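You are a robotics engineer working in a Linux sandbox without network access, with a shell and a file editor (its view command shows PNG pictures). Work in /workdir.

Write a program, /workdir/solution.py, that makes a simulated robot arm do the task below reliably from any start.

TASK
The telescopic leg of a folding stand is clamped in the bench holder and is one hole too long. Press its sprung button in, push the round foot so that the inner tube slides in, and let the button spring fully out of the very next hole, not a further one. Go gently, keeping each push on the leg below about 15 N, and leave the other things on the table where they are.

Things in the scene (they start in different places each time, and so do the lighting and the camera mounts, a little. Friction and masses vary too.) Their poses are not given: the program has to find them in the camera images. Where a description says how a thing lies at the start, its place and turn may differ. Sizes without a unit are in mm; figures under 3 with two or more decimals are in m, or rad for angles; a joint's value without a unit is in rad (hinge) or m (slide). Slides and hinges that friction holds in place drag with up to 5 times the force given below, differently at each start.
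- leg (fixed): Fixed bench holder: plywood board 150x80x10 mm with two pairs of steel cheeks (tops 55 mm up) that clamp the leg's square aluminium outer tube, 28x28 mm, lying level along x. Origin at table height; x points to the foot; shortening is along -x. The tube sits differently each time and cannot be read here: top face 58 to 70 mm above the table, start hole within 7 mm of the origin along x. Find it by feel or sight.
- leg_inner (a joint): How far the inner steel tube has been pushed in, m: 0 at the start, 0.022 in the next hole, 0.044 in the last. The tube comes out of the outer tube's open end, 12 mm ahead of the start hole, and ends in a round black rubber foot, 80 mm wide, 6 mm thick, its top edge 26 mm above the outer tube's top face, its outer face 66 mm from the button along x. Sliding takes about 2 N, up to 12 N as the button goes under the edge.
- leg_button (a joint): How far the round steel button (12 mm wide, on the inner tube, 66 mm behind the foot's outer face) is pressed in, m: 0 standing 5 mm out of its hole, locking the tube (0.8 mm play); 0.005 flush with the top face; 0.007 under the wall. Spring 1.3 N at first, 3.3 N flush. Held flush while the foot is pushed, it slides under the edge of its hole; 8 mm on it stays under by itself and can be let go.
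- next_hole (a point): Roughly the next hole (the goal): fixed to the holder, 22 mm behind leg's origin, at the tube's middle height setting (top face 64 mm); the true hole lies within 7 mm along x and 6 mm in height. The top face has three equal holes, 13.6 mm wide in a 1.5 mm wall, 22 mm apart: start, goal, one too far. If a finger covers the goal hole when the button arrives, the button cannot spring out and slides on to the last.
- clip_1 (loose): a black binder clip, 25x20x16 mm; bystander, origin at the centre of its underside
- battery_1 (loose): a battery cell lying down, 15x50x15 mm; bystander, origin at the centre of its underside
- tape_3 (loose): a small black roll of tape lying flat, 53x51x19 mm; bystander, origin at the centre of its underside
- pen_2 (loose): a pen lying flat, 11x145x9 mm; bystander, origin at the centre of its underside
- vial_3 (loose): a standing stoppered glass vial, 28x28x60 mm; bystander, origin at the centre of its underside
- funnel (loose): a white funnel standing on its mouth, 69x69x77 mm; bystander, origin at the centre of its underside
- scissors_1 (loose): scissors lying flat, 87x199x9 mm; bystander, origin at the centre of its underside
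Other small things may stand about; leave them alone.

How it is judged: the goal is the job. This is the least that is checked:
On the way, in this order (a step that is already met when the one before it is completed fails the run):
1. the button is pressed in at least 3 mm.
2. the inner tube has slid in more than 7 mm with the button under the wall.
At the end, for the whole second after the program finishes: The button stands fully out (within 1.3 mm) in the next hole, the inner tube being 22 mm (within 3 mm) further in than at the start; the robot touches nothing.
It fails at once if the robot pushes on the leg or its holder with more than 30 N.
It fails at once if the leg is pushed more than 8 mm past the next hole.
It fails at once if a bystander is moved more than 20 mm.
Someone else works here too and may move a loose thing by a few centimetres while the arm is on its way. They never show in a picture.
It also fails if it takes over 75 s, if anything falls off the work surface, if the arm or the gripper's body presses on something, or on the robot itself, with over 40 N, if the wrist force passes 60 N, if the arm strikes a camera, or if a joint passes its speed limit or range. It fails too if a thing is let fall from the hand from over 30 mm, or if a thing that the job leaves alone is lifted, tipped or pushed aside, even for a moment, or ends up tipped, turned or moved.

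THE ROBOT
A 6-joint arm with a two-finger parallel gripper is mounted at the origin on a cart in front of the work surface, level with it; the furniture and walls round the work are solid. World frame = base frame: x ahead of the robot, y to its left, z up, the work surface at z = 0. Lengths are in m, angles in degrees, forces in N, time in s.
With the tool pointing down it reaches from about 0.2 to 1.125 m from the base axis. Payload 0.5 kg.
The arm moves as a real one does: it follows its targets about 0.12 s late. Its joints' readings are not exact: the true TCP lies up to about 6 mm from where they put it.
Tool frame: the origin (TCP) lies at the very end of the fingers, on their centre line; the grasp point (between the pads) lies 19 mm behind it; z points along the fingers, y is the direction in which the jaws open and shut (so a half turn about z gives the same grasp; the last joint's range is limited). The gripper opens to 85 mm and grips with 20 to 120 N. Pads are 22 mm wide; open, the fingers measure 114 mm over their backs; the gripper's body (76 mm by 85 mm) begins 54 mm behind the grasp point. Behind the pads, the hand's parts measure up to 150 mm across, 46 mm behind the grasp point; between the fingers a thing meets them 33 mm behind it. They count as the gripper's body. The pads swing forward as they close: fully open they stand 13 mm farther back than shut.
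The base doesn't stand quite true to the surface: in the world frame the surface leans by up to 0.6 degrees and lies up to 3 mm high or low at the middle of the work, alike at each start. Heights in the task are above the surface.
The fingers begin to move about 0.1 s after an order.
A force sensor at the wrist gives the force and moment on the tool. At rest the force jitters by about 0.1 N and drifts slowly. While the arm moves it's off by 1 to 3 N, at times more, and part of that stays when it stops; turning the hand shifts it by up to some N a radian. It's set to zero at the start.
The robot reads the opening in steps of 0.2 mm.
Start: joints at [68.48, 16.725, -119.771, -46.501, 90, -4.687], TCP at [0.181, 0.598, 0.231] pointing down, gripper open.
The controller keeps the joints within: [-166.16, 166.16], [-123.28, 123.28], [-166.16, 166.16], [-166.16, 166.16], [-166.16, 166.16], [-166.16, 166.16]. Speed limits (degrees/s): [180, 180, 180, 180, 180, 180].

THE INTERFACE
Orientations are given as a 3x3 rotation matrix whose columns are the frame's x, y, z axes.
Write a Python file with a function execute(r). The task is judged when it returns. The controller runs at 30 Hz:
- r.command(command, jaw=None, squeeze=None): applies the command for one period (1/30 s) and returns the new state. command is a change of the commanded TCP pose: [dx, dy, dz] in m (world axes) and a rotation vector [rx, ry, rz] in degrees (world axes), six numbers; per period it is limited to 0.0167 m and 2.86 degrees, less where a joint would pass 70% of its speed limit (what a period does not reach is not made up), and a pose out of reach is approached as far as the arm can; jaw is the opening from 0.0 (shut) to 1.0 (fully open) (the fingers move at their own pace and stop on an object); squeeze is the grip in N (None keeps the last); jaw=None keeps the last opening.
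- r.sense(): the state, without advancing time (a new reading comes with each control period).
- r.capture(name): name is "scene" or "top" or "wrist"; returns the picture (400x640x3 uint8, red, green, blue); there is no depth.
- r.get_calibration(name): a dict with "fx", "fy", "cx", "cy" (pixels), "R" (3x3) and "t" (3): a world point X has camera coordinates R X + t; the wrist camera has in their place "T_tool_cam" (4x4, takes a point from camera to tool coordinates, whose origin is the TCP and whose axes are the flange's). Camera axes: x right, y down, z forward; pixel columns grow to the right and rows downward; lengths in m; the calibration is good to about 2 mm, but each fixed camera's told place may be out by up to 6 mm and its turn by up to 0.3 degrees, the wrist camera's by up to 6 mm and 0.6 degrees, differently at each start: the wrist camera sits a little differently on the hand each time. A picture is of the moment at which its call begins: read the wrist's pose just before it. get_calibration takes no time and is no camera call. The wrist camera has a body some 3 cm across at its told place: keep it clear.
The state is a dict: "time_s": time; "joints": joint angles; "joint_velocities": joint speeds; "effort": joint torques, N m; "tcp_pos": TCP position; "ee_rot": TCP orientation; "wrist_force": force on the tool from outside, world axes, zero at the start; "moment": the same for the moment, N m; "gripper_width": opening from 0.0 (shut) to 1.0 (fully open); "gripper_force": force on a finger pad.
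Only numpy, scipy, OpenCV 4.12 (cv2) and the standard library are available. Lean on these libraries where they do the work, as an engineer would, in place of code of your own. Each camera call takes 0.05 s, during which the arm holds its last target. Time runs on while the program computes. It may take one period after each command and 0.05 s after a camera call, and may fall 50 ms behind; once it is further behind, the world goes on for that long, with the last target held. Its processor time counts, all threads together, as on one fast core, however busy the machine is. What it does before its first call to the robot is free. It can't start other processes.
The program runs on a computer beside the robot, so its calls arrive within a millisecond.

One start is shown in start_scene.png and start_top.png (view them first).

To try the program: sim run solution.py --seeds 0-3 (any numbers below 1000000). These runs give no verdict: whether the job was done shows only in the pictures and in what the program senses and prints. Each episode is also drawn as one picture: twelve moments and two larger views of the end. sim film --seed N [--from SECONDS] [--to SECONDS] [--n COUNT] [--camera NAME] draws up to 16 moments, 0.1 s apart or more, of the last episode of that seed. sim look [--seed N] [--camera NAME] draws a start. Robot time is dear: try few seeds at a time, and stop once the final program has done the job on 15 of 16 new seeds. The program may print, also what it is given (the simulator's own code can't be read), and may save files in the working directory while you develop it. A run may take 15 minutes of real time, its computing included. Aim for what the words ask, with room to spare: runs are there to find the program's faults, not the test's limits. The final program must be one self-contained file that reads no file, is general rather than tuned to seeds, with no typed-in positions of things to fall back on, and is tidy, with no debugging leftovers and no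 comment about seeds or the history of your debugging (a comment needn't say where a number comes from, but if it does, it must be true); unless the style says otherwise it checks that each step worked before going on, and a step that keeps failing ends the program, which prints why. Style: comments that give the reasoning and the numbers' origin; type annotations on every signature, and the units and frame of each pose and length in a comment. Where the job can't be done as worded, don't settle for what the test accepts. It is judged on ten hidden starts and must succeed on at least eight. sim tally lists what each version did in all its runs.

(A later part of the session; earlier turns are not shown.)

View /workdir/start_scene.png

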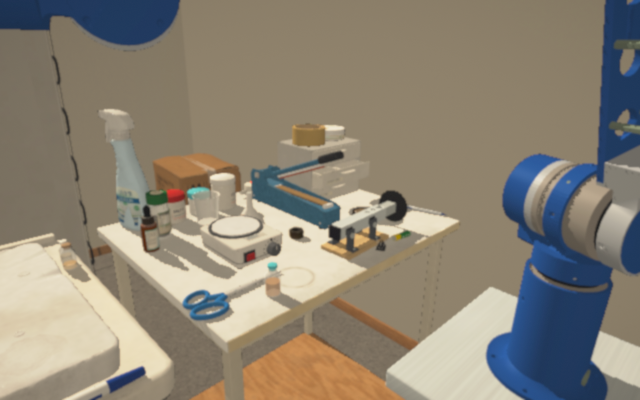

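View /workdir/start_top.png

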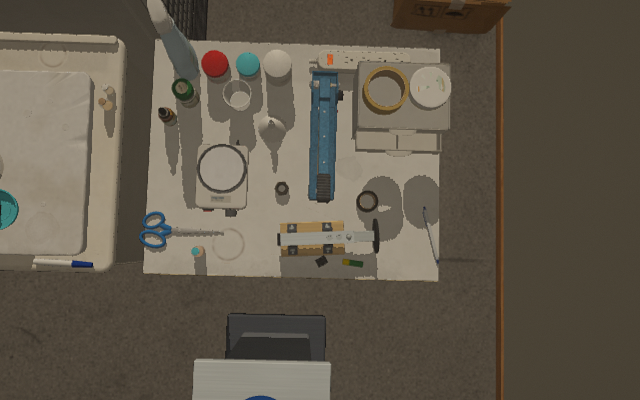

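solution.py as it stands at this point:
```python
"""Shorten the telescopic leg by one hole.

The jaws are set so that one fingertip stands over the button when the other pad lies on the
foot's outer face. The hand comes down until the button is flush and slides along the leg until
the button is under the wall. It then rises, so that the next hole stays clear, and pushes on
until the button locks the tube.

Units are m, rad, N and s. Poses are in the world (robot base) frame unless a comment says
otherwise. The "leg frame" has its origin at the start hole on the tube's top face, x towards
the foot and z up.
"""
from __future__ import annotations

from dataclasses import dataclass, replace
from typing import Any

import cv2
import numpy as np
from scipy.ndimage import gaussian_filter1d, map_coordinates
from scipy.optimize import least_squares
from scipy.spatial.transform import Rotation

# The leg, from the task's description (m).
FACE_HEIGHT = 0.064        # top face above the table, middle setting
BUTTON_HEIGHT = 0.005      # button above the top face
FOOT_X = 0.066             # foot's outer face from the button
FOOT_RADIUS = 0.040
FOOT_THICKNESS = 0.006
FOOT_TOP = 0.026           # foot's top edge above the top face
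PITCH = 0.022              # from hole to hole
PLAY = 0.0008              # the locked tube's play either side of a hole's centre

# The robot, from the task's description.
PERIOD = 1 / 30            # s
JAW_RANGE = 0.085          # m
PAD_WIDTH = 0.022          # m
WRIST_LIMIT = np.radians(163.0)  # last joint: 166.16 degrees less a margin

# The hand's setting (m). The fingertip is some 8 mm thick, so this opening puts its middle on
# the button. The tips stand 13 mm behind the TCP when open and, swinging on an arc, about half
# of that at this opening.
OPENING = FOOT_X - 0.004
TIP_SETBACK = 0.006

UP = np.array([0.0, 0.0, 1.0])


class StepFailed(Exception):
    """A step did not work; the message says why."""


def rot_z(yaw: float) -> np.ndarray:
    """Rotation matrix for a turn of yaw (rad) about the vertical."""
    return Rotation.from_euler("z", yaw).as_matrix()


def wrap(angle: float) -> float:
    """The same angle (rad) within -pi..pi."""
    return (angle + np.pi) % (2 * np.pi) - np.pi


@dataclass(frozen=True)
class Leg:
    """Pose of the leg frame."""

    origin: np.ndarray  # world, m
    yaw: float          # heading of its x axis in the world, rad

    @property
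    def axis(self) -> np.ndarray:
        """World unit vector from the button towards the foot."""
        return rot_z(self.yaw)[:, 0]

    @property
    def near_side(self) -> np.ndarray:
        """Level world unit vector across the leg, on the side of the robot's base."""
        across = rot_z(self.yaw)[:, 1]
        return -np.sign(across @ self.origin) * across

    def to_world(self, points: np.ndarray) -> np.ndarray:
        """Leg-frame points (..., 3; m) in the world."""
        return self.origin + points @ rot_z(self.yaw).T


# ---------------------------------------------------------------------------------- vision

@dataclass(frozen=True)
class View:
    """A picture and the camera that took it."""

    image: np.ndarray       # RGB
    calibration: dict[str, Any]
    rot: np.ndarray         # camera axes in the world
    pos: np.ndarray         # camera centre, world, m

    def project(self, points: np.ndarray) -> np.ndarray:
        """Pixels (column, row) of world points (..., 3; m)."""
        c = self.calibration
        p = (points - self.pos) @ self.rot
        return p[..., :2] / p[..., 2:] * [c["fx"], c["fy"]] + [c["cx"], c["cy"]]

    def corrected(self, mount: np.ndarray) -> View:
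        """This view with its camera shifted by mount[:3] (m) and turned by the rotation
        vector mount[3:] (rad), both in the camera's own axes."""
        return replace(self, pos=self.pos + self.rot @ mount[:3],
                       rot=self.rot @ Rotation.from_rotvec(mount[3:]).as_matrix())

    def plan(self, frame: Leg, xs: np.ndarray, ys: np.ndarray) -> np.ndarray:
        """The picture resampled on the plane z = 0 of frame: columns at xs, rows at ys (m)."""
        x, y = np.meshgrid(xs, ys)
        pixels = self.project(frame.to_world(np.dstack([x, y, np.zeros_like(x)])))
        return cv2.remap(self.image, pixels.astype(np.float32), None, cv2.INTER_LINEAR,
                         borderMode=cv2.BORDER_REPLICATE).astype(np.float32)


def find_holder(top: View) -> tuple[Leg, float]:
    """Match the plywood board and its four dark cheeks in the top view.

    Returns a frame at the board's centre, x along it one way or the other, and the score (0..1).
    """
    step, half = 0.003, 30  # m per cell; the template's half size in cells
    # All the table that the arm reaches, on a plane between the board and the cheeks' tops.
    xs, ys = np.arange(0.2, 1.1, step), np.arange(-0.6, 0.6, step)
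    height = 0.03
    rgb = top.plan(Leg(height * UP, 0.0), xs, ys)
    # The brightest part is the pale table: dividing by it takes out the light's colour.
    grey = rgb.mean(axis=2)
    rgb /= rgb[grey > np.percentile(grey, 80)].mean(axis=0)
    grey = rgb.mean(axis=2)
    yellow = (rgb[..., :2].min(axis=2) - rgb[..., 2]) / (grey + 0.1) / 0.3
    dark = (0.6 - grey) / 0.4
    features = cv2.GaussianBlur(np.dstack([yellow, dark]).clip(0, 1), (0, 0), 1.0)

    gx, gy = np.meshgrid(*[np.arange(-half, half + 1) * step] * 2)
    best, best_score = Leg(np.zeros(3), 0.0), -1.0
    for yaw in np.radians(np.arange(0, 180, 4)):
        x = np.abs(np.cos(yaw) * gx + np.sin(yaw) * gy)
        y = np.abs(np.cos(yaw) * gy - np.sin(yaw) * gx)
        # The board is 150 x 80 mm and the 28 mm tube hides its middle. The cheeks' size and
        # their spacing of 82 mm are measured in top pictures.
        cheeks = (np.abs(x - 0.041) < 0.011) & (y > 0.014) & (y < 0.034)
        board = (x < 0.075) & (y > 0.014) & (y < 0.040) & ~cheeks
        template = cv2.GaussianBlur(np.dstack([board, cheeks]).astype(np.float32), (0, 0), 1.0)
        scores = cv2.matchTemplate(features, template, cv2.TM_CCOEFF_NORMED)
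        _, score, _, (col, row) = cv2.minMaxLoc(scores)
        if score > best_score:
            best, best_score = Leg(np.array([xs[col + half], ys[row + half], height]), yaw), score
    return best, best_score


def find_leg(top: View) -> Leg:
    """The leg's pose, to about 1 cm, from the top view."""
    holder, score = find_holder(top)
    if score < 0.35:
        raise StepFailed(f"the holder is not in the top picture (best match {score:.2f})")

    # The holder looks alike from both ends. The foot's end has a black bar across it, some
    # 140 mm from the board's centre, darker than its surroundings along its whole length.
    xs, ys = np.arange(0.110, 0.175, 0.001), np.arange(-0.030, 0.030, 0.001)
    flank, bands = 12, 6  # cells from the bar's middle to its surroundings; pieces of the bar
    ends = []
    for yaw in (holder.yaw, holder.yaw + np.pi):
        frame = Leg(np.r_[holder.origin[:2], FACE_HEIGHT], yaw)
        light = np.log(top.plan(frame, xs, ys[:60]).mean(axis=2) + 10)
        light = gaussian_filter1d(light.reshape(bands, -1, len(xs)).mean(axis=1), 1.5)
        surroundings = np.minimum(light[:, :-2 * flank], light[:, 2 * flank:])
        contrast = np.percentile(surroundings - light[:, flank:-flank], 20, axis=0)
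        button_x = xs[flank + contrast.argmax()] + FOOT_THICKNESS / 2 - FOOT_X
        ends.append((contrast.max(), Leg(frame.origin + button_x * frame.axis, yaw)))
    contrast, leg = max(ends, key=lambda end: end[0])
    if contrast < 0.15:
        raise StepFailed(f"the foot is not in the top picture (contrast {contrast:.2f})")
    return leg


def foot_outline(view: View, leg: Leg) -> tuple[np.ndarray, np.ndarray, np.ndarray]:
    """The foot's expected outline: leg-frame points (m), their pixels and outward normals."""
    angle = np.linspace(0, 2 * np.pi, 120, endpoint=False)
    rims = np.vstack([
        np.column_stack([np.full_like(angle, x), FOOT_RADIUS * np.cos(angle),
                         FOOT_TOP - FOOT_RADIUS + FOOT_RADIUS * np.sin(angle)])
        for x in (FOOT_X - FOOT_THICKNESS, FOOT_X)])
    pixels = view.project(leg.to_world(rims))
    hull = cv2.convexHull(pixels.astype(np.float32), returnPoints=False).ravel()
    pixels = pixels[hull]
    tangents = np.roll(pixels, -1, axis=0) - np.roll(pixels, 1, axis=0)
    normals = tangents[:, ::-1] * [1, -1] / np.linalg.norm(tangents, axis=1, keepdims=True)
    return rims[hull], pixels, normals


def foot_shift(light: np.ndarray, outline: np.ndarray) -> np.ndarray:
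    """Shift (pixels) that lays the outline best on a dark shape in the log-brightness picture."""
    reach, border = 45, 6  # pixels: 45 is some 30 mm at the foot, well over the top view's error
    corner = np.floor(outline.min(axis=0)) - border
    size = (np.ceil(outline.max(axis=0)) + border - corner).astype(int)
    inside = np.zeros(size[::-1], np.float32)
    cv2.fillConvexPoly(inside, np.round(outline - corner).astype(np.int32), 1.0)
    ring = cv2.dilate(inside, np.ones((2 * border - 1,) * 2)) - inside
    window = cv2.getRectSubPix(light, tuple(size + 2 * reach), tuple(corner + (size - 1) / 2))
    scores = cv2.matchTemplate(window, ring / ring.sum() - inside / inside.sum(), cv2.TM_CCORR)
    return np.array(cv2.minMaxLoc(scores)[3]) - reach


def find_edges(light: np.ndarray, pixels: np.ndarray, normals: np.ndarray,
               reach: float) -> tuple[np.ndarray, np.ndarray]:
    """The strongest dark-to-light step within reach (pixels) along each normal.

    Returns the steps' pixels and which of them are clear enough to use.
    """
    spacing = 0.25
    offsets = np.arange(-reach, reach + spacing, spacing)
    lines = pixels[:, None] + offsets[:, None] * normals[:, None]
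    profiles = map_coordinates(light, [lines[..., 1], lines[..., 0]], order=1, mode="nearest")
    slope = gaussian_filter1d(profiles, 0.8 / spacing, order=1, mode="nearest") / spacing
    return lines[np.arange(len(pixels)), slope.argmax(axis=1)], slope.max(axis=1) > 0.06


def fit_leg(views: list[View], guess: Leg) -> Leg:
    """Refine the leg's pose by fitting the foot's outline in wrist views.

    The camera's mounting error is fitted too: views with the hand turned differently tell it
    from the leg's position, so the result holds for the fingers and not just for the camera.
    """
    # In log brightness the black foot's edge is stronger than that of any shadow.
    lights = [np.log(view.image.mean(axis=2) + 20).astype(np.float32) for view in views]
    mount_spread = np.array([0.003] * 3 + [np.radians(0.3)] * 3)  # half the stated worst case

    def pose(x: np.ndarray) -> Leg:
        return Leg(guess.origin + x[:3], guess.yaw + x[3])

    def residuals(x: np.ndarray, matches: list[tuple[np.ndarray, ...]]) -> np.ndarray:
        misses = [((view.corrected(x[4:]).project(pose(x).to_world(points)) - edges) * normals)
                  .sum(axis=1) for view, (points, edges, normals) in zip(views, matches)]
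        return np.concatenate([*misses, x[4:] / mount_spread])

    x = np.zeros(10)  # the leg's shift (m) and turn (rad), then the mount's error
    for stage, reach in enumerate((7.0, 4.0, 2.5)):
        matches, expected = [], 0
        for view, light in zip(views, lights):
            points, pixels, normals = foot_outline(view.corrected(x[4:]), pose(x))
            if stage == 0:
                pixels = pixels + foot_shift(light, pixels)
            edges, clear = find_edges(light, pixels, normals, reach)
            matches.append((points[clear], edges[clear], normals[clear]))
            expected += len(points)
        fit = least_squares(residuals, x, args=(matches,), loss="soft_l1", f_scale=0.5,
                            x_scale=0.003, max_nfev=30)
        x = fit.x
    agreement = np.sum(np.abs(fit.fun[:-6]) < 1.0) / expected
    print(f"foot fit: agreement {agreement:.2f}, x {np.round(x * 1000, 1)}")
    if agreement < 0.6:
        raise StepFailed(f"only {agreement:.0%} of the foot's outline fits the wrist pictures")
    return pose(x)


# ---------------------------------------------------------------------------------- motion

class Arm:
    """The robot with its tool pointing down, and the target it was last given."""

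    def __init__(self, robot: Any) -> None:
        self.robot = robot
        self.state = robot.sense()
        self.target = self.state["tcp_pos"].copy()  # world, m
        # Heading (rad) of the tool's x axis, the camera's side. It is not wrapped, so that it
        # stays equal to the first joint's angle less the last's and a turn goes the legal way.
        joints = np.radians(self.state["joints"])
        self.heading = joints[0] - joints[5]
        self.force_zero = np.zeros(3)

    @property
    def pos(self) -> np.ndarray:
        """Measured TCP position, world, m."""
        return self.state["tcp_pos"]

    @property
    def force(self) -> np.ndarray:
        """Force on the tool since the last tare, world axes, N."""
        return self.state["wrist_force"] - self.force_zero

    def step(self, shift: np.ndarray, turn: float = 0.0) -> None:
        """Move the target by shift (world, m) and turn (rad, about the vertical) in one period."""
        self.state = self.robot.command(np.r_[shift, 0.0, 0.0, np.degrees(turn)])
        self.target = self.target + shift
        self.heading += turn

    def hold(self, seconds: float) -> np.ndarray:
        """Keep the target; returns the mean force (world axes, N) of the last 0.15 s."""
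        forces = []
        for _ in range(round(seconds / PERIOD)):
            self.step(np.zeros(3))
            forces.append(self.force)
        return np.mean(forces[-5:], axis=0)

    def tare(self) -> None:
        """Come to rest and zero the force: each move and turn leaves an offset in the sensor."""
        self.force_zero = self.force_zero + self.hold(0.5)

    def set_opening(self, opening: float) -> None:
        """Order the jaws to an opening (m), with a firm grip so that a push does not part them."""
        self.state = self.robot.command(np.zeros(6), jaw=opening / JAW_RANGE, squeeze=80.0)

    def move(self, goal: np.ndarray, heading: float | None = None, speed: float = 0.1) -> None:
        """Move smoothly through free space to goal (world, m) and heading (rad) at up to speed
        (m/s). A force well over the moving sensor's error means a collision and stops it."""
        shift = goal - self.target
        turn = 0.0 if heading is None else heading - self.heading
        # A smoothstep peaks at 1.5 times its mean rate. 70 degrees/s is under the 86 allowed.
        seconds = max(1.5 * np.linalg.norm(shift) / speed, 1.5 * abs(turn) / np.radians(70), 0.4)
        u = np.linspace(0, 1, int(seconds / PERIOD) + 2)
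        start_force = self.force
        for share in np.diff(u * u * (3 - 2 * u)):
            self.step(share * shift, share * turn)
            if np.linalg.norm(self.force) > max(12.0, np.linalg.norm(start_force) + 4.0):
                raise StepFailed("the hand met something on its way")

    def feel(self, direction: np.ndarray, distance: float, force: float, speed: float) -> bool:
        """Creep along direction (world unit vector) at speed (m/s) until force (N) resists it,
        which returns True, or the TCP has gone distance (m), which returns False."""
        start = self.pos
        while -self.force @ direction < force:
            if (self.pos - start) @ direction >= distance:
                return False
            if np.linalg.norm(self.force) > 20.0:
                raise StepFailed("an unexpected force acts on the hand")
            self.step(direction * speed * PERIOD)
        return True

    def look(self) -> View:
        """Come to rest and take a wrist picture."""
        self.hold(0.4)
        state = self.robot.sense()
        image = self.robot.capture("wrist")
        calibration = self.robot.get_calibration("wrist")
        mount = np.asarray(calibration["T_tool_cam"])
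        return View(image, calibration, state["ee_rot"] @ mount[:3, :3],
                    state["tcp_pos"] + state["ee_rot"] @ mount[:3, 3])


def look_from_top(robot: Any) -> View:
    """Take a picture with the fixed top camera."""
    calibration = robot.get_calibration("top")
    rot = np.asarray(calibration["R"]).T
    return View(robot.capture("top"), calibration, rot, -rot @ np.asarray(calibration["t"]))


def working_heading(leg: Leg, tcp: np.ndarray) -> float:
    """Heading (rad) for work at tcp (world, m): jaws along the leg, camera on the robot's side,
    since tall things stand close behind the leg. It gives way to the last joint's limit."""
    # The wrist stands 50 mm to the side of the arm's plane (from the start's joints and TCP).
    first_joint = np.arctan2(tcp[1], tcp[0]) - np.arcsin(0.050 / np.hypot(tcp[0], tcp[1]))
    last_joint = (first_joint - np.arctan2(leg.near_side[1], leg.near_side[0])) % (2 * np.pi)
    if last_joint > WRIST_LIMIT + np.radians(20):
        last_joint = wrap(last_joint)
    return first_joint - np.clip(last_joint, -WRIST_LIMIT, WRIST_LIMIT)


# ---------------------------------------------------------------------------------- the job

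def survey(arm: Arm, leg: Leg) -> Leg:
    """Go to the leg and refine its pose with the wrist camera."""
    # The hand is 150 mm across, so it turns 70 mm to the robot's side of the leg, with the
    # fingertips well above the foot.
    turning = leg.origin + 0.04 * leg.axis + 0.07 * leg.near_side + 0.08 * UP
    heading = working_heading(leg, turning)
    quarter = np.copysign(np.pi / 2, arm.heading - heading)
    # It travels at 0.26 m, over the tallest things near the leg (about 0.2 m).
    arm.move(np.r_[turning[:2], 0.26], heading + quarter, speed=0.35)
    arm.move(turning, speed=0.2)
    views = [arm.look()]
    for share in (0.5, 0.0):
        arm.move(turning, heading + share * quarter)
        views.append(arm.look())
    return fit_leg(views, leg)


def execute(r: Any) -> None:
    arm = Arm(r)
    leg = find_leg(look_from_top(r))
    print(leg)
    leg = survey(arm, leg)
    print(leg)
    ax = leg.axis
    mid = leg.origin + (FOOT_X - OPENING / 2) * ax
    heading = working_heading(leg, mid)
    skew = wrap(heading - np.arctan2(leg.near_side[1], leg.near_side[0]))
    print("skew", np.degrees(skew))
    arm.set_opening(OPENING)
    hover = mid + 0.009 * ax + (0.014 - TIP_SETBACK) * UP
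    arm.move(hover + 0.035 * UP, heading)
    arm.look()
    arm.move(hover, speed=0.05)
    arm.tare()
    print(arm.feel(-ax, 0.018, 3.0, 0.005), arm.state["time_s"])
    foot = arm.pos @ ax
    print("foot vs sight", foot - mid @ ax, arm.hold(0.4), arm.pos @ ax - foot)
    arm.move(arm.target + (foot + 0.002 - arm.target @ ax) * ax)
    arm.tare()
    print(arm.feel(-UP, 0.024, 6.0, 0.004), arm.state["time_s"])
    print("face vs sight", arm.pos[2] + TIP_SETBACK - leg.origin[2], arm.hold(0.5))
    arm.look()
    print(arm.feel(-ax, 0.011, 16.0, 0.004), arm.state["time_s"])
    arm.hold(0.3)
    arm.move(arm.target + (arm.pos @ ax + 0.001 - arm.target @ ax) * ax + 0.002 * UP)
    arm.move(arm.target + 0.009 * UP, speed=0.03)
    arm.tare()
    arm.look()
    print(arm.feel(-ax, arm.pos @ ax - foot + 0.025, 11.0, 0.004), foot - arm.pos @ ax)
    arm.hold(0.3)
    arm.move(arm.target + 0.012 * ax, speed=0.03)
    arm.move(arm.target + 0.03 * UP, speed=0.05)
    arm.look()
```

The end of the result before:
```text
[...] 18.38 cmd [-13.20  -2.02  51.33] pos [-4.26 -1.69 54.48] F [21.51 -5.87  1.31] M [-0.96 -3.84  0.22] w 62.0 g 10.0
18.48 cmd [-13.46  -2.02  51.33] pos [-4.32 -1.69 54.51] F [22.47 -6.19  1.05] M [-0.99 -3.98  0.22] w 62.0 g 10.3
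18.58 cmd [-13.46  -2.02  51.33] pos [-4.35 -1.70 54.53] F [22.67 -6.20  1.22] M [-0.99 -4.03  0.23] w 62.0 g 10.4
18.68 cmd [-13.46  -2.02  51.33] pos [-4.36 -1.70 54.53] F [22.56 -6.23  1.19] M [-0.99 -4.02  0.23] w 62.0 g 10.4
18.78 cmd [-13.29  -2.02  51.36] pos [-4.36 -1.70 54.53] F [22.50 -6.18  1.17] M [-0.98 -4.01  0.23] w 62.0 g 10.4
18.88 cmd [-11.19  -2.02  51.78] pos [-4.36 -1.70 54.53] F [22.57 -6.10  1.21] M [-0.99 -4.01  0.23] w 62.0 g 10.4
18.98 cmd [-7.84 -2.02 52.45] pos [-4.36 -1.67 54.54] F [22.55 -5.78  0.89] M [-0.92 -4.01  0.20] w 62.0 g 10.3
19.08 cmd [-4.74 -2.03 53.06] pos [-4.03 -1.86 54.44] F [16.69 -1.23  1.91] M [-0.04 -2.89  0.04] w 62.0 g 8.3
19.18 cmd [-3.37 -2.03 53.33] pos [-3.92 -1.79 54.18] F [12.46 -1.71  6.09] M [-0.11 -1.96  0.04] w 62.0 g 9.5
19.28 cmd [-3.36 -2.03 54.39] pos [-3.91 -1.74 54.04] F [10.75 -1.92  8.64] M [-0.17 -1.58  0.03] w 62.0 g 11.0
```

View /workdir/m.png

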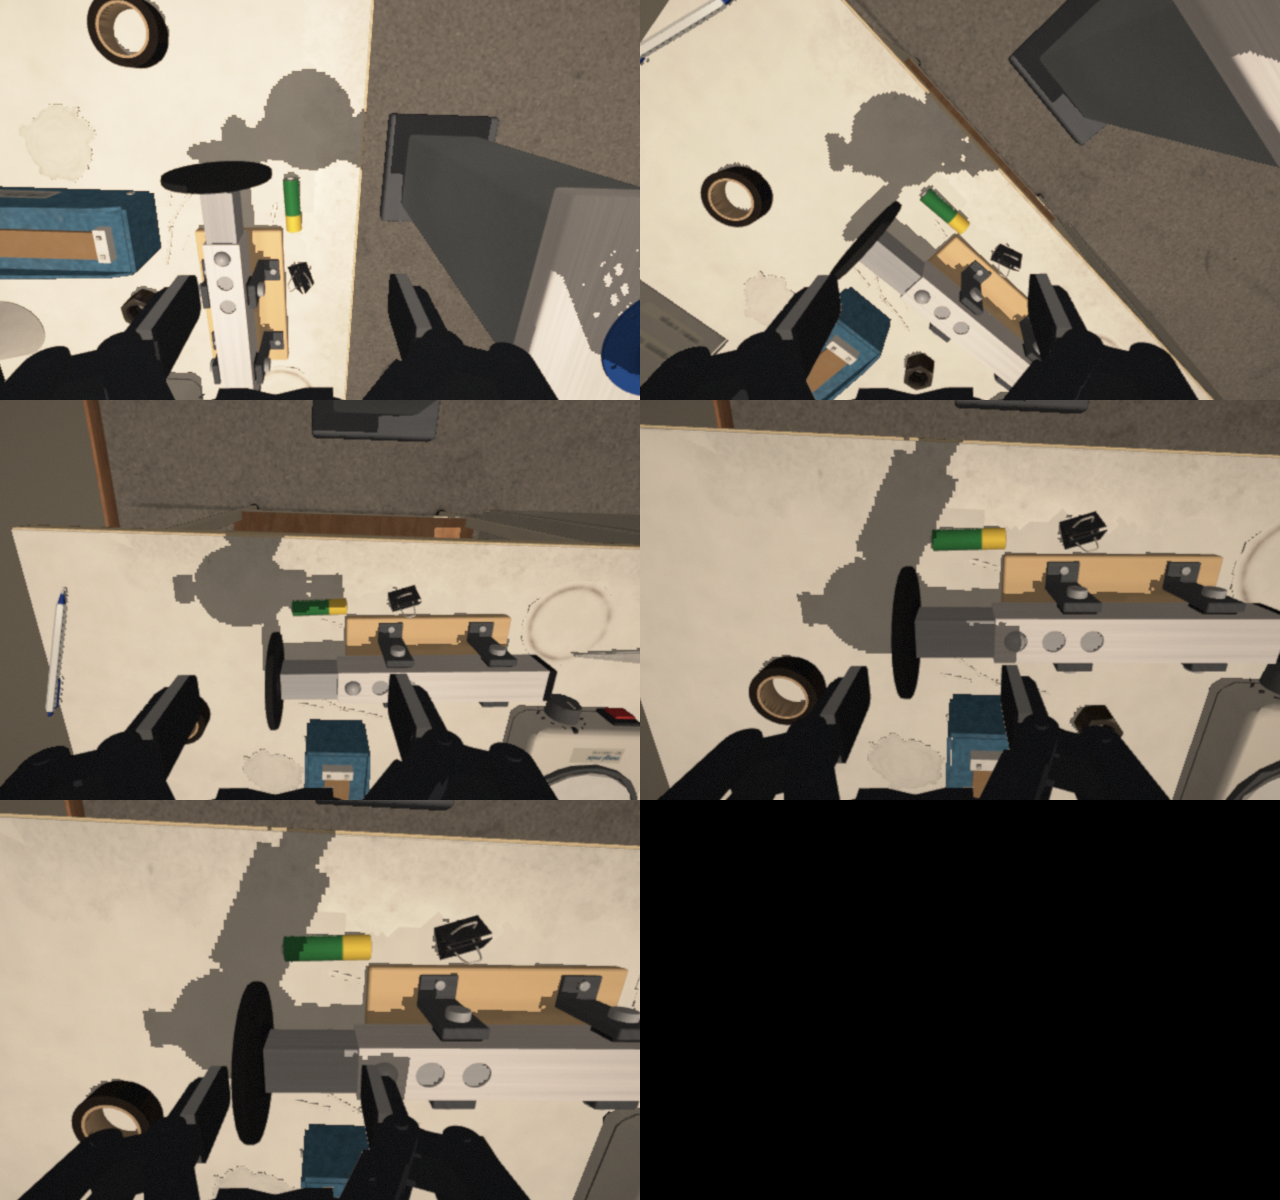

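```bash
cd /workdir; cat > dev/t4.py <<'E'
import sys,pickle; sys.path.insert(0,'.')
from solution import *
import solution as S
np.set_printoptions(precision=4,suppress=True,linewidth=150)
log,pics=pickle.load(open(f'dev/log_{sys.argv[1]}.pkl','rb'))
c=pics[0][2]; g=find_leg(View(pics[0][1],c,c['R'].T,-c['R'].T@c['t']))
V=[View(im,c,st['ee_rot']@c['T_tool_cam'][:3,:3],st['tcp_pos']+st['ee_rot']@c['T_tool_cam'][:3,3]) for n,im,c,st in pics[1:]]
print(pics[1][2])
for p in pics[1:]: print(p[3]['tcp_pos'],p[3]['ee_rot'][:,2],p[3]['joints'])
for sel in ([0,1,2],[0,1,2,3],[0,2,3],[0,1,2,3,4]):
    try: l=fit_leg([V[i] for i in sel],g); print(sel,l)
    except Exception as e: print(e)
cv2.imwrite('m.png',np.vstack([cv2.resize(V[i].image[170:360,180:520,::-1],None,fx=4,fy=4,interpolation=cv2.INTER_CUBIC) for i in (3,4)]))
print(V[3].image[230,240:290].mean(1).round())
print(V[0].image[150:200,190].mean(1).round())
E
python3 dev/t4.py 84544
```

View /workdir/m.png

```text
{'fx': 328.4056439071847, 'fy': 328.4056439071847, 'cx': 323.05557938811404, 'cy': 200.13783133735936, 'T_tool_cam': array([[-0.0002, -0.9455, -0.3258,  0.0828],
       [ 1.    ,  0.0001, -0.0009,  0.0167],
       [ 0.0009, -0.3258,  0.9455, -0.1421],
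       [ 0.    ,  0.    ,  0.    ,  1.    ]])}
[ 0.3933 -0.1599  0.1455] [ 0.001  -0.0005 -1.    ] [ -29.034    11.9372 -147.7512  -69.7526   90.0001   58.9627]
[ 0.3927 -0.1595  0.1452] [ 0.0001 -0.0001 -1.    ] [ -29.034    11.9371 -147.8106  -69.7549   90.0002  103.9534]
[ 0.3927 -0.1595  0.1452] [ 0.0001 -0.0001 -1.    ] [ -29.0341   11.9372 -147.8107  -69.7549   90.0003  148.953 ]
[ 0.4613 -0.1636  0.0898] [-0.0002  0.0001 -1.    ] [ -25.5193   24.826  -141.7966  -76.6116   90.0003  151.8786]
[ 0.4615 -0.1615  0.0538] [ 0.0012 -0.0026 -1.    ] [ -25.2335   30.7863 -142.4618  -83.3728   89.8918  151.9974]
foot fit: agreement 0.92, x [ -1.7  -2.6 -18.4  10.5  -4.5  -5.4  -0.6  15.5  13.1   1.6]
[0, 1, 2] Leg(origin=array([ 0.459 , -0.1205,  0.0456]), yaw=np.float64(4.757780223109984))
foot fit: agreement 0.90, x [ -1.9  -3.2 -15.3  -8.8  -3.2  -2.2  -0.5  21.8   8.8  19.5]
[0, 1, 2, 3] Leg(origin=array([ 0.4589, -0.1212,  0.0487]), yaw=np.float64(4.7385280956088485))
foot fit: agreement 0.89, x [ -1.9  -3.3 -14.5 -13.7  -4.   -2.3  -0.5  20.1  11.7  22.1]
[0, 2, 3] Leg(origin=array([ 0.4589, -0.1213,  0.0495]), yaw=np.float64(4.7336039603268025))
foot fit: agreement 0.78, x [ -1.9  -3.3 -16.   -7.1  -4.9  -3.1   0.7  20.   14.   18.4]
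[0, 1, 2, 3, 4] Leg(origin=array([ 0.4588, -0.1212,  0.048 ]), yaw=np.float64(4.740194984622613))
[94. 95. 95. 95. 95. 95. 96. 96. 95. 94. 86. 58. 19. 10. 17.  9. 16. 16. 15.  9. 16. 17. 11.  9. 17.  9. 12. 13. 14. 11. 10. 15. 13. 11. 29. 53. 71.
 74. 73. 71. 72. 74. 72. 75. 73. 74. 72. 74. 73. 70.]
[121. 123. 124. 123. 124. 128. 139. 182. 223. 228. 229. 229. 230. 226. 193.  83.  27.  24.  20.  19.  20.  17.  24.  19.  24.  19.  20.  21.  20.
  22.  20.  18.  15.  21.  22.  21.  19.  20.  18.  22.  24.  24.  42. 111. 182. 207. 210. 228. 229. 230.]
```

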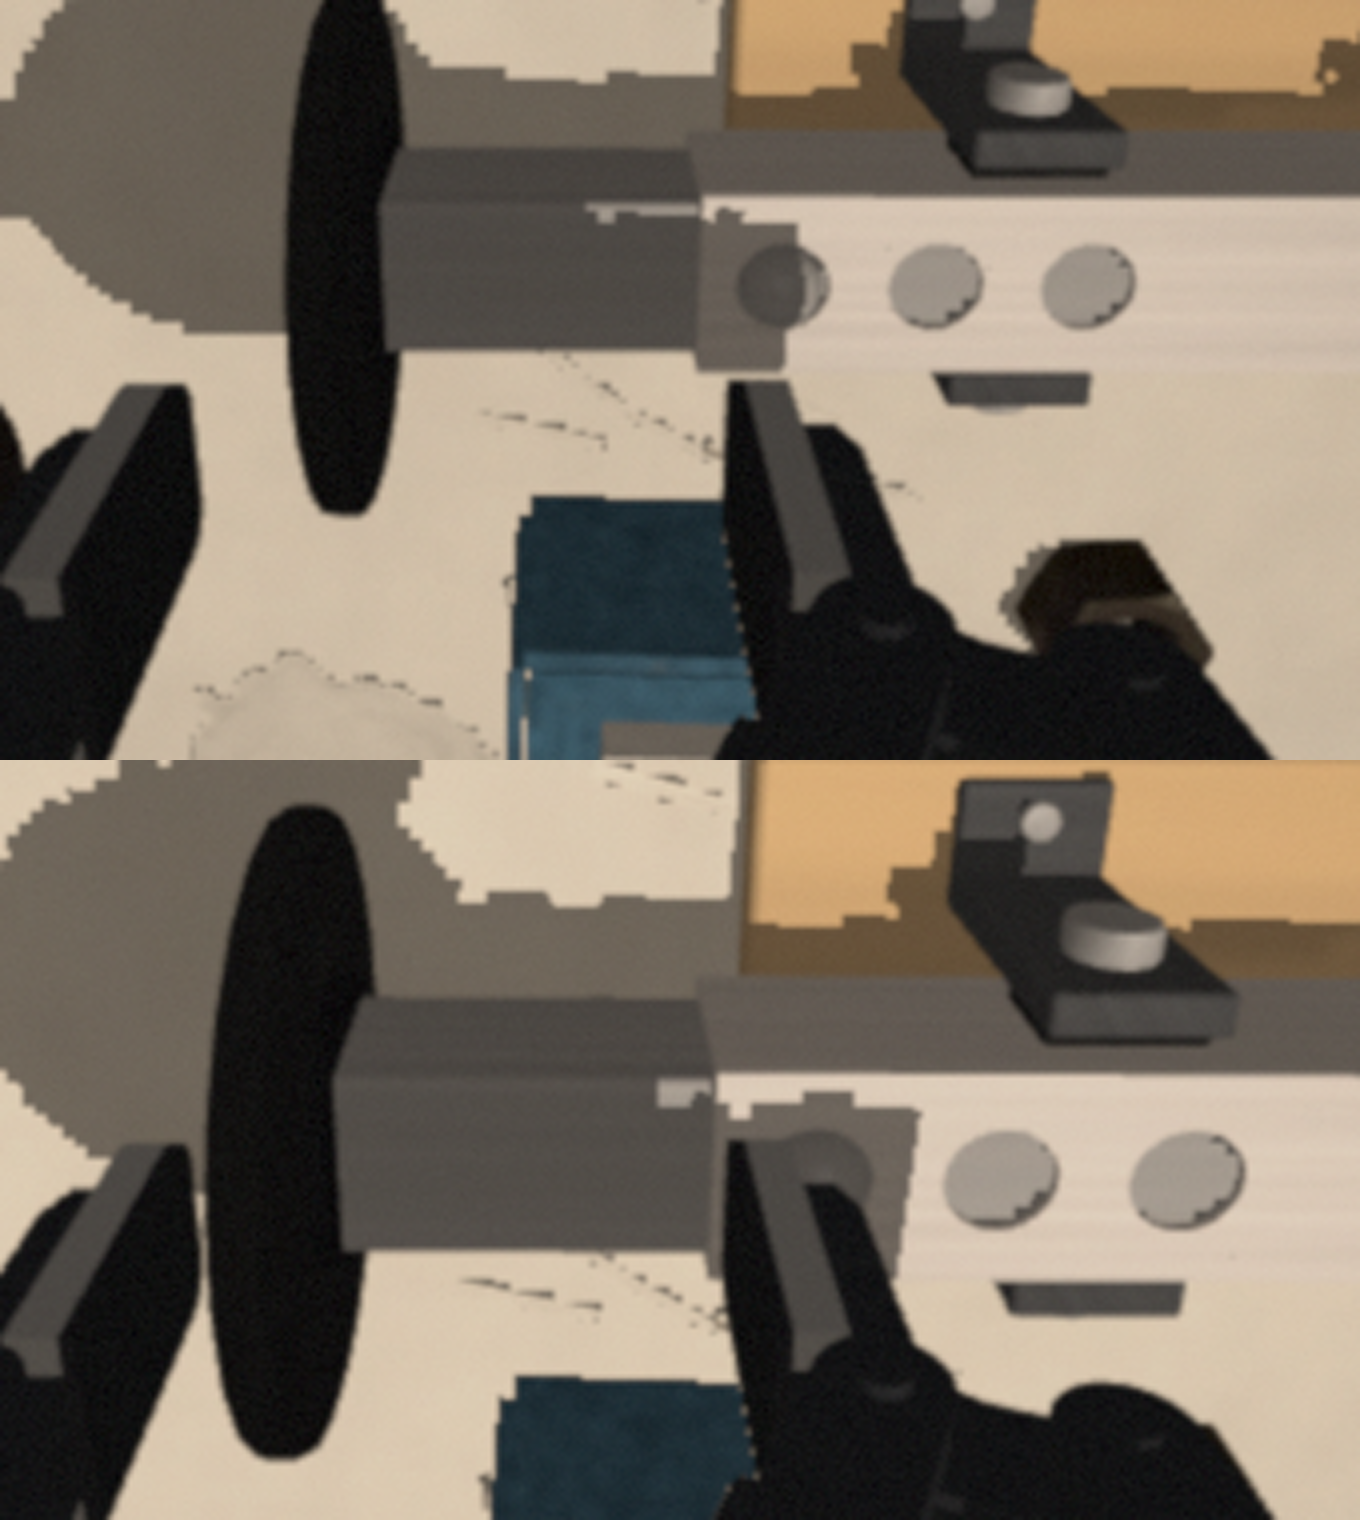

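```bash
cd /workdir; cat > dev/t5.py <<'E'
import sys,pickle; sys.path.insert(0,'.')
src=open('solution.py').read().replace("    agreement = np.sum","    global X,M; X=x; M=matches\n    agreement = np.sum")
exec(src)
np.set_printoptions(precision=4,suppress=True,linewidth=150)
log,pics=pickle.load(open(f'dev/log_{sys.argv[1]}.pkl','rb'))
c=pics[0][2]; g=find_leg(View(pics[0][1],c,c['R'].T,-c['R'].T@c['t']))
V=[View(im,c,st['ee_rot']@c['T_tool_cam'][:3,:3],st['tcp_pos']+st['ee_rot']@c['T_tool_cam'][:3,3]) for n,im,c,st in pics[1:5]]
l=fit_leg(V,g); print(l)
out=[]
for v,m in zip(V,M):
    v=v.corrected(X[4:]); P,px,n=foot_outline(v,l); c0=(px.mean(0)-[60,75]).astype(int)
    im=cv2.resize(v.image[c0[1]:c0[1]+150,c0[0]:c0[0]+150,::-1],None,fx=5,fy=5,interpolation=cv2.INTER_CUBIC)
    f=lambda p: tuple(((p-c0+.5)*5-.5).round().astype(int).tolist())
    for p in px: cv2.circle(im,f(p),1,(0,255,0),-1)
    for p in m[1]: cv2.circle(im,f(p),1,(0,0,255),-1)
    a=np.linspace(0,6.28,40)
    for k in range(3):
        for p in v.project(l.to_world(np.c_[.0068*np.cos(a)-k*.022,.0068*np.sin(a),0*a])): cv2.circle(im,f(p),1,(255,0,0),-1)
    out.append(im)
cv2.imwrite('m.png',np.vstack([np.hstack(out[:2]),np.hstack(out[2:])]))
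E
python3 dev/t5.py 84544
```

View /workdir/m.png

```text
foot fit: agreement 0.90, x [ -1.9  -3.2 -15.3  -8.8  -3.2  -2.2  -0.5  21.8   8.8  19.5]
Leg(origin=array([ 0.4589, -0.1212,  0.0487]), yaw=np.float64(4.7385280956088485))
```

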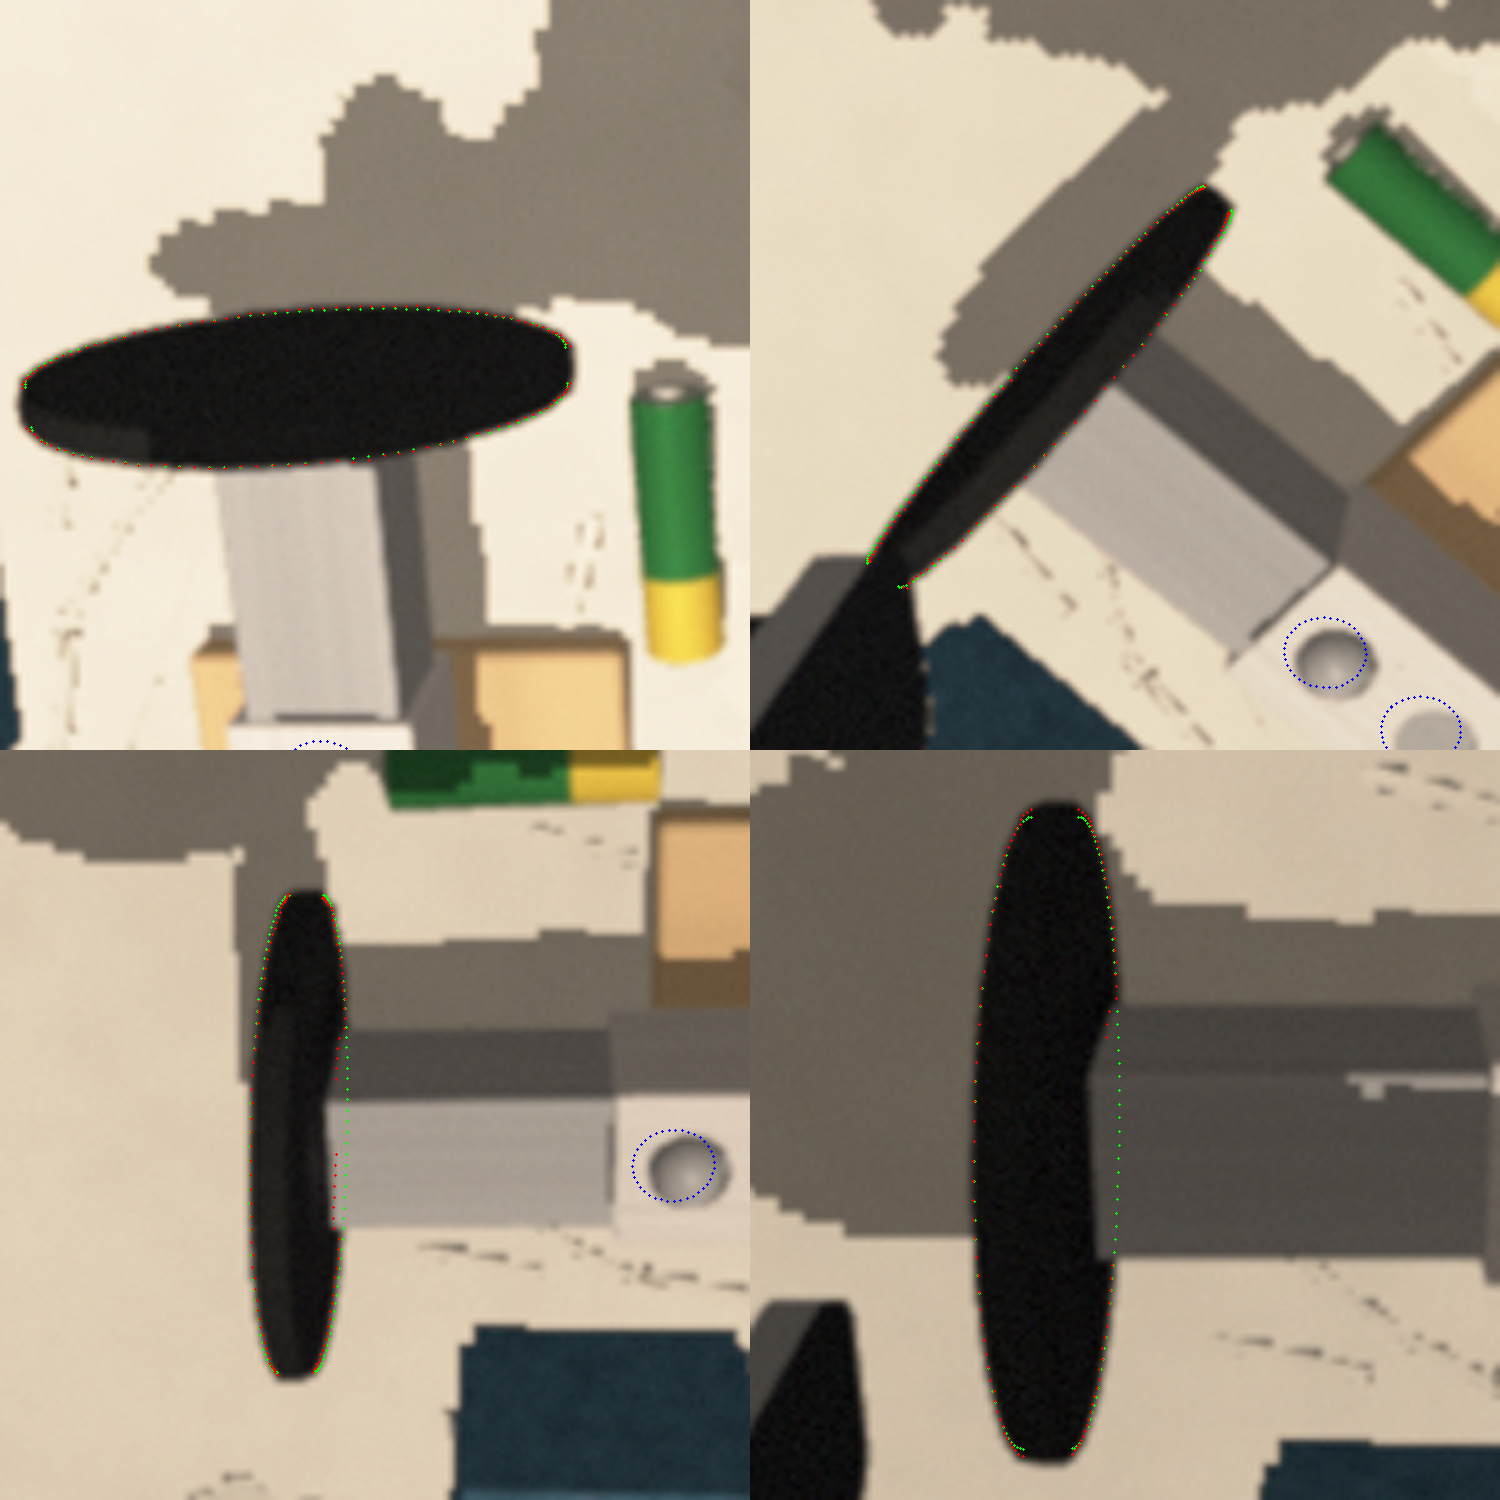

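```bash
cd /workdir; python3 - <<'E'
s=open('solution.py').read()
a=s.index("    pixels = view.project(leg.to_world(rims))"); b=s.index("def foot_shift")
s=s[:a]+'''    pixels = view.project(leg.to_world(rims))
    hull = cv2.convexHull(pixels.astype(np.float32), returnPoints=False).ravel()
    hull = np.append(hull, hull[0])
    # Points evenly spaced along the outline, so that its straight ends, which fix the
    # distance, get their share.
    arc = np.r_[0.0, np.cumsum(np.linalg.norm(np.diff(pixels[hull], axis=0), axis=1))]
    points = interp1d(arc, rims[hull], axis=0)(np.arange(0.0, arc[-1], 1.5))
    pixels = view.project(leg.to_world(points))
    tangents = np.roll(pixels, -1, axis=0) - np.roll(pixels, 1, axis=0)
    normals = tangents[:, ::-1] * [1, -1] / np.linalg.norm(tangents, axis=1, keepdims=True)
    return points, pixels, normals


'''+s[b:]
s=s.replace("from scipy.ndimage","from scipy.interpolate import interp1d\nfrom scipy.ndimage")
s=s.replace('''        misses = [((view.corrected(x[4:]).project(pose(x).to_world(points)) - edges) * normals)
                  .sum(axis=1) for view, (points, edges, normals) in zip(views, matches)]
        return np.concatenate([*misses, x[4:] / mount_spread])

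    x = np.zeros(10)  # the leg's shift (m) and turn (rad), then the mount's error
''','''        misses = [((view.corrected(x[4:10]).project(pose(x).to_world(points)) - edges) * normals)
                  .sum(axis=1) - x[10] for view, (points, edges, normals) in zip(views, matches)]
        return np.concatenate([*misses, 3 * x[4:10] / mount_spread])

    # The unknowns: the leg's shift (3, m) and turn (rad), the mount's error (6), and how far
    # blur draws the edges into the dark (pixels).
    x = np.zeros(11)
''').replace("view.corrected(x[4:]), pose","view.corrected(x[4:10]), pose").replace("x_scale=0.003",'x_scale="jac"')
open('solution.py','w').write(s)
E
sed -i 's/X\[4:\]/X[4:10]/' dev/t5.py; python3 dev/t4.py 84544 | tail -n 12 | head -8; python3 dev/t5.py 84544
```

View /workdir/m.png

```text
foot fit: agreement 0.92, x [ -4.   -2.1  -8.4   9.4  -4.3  -4.9  -0.2   5.6   9.4   0.6 875.1]
[0, 1, 2] Leg(origin=array([ 0.4568, -0.1201,  0.0556]), yaw=np.float64(4.756676432965039))
foot fit: agreement 0.90, x [ -4.1  -2.3  -6.9   1.   -3.5  -3.6  -0.2   7.5   6.8   8.  941.3]
[0, 1, 2, 3] Leg(origin=array([ 0.4566, -0.1202,  0.0571]), yaw=np.float64(4.748318949657732))
foot fit: agreement 0.89, x [  -4.9   -1.6   -4.8    9.9   -2.7   -4.    -0.2    3.5    3.6   -0.5 1274.2]
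[0, 2, 3] Leg(origin=array([ 0.4558, -0.1196,  0.0592]), yaw=np.float64(4.757161756988151))
foot fit: agreement 0.73, x [ -3.9  -2.8  -8.5   1.4  -6.8  -3.4   0.1  11.4  19.1  12.5 757.7]
[0, 1, 2, 3, 4] Leg(origin=array([ 0.4569, -0.1208,  0.0555]), yaw=np.float64(4.748728826719959))
foot fit: agreement 0.90, x [ -4.1  -2.3  -6.9   1.   -3.5  -3.6  -0.2   7.5   6.8   8.  941.3]
Leg(origin=array([ 0.4566, -0.1202,  0.0571]), yaw=np.float64(4.748318949657732))
```

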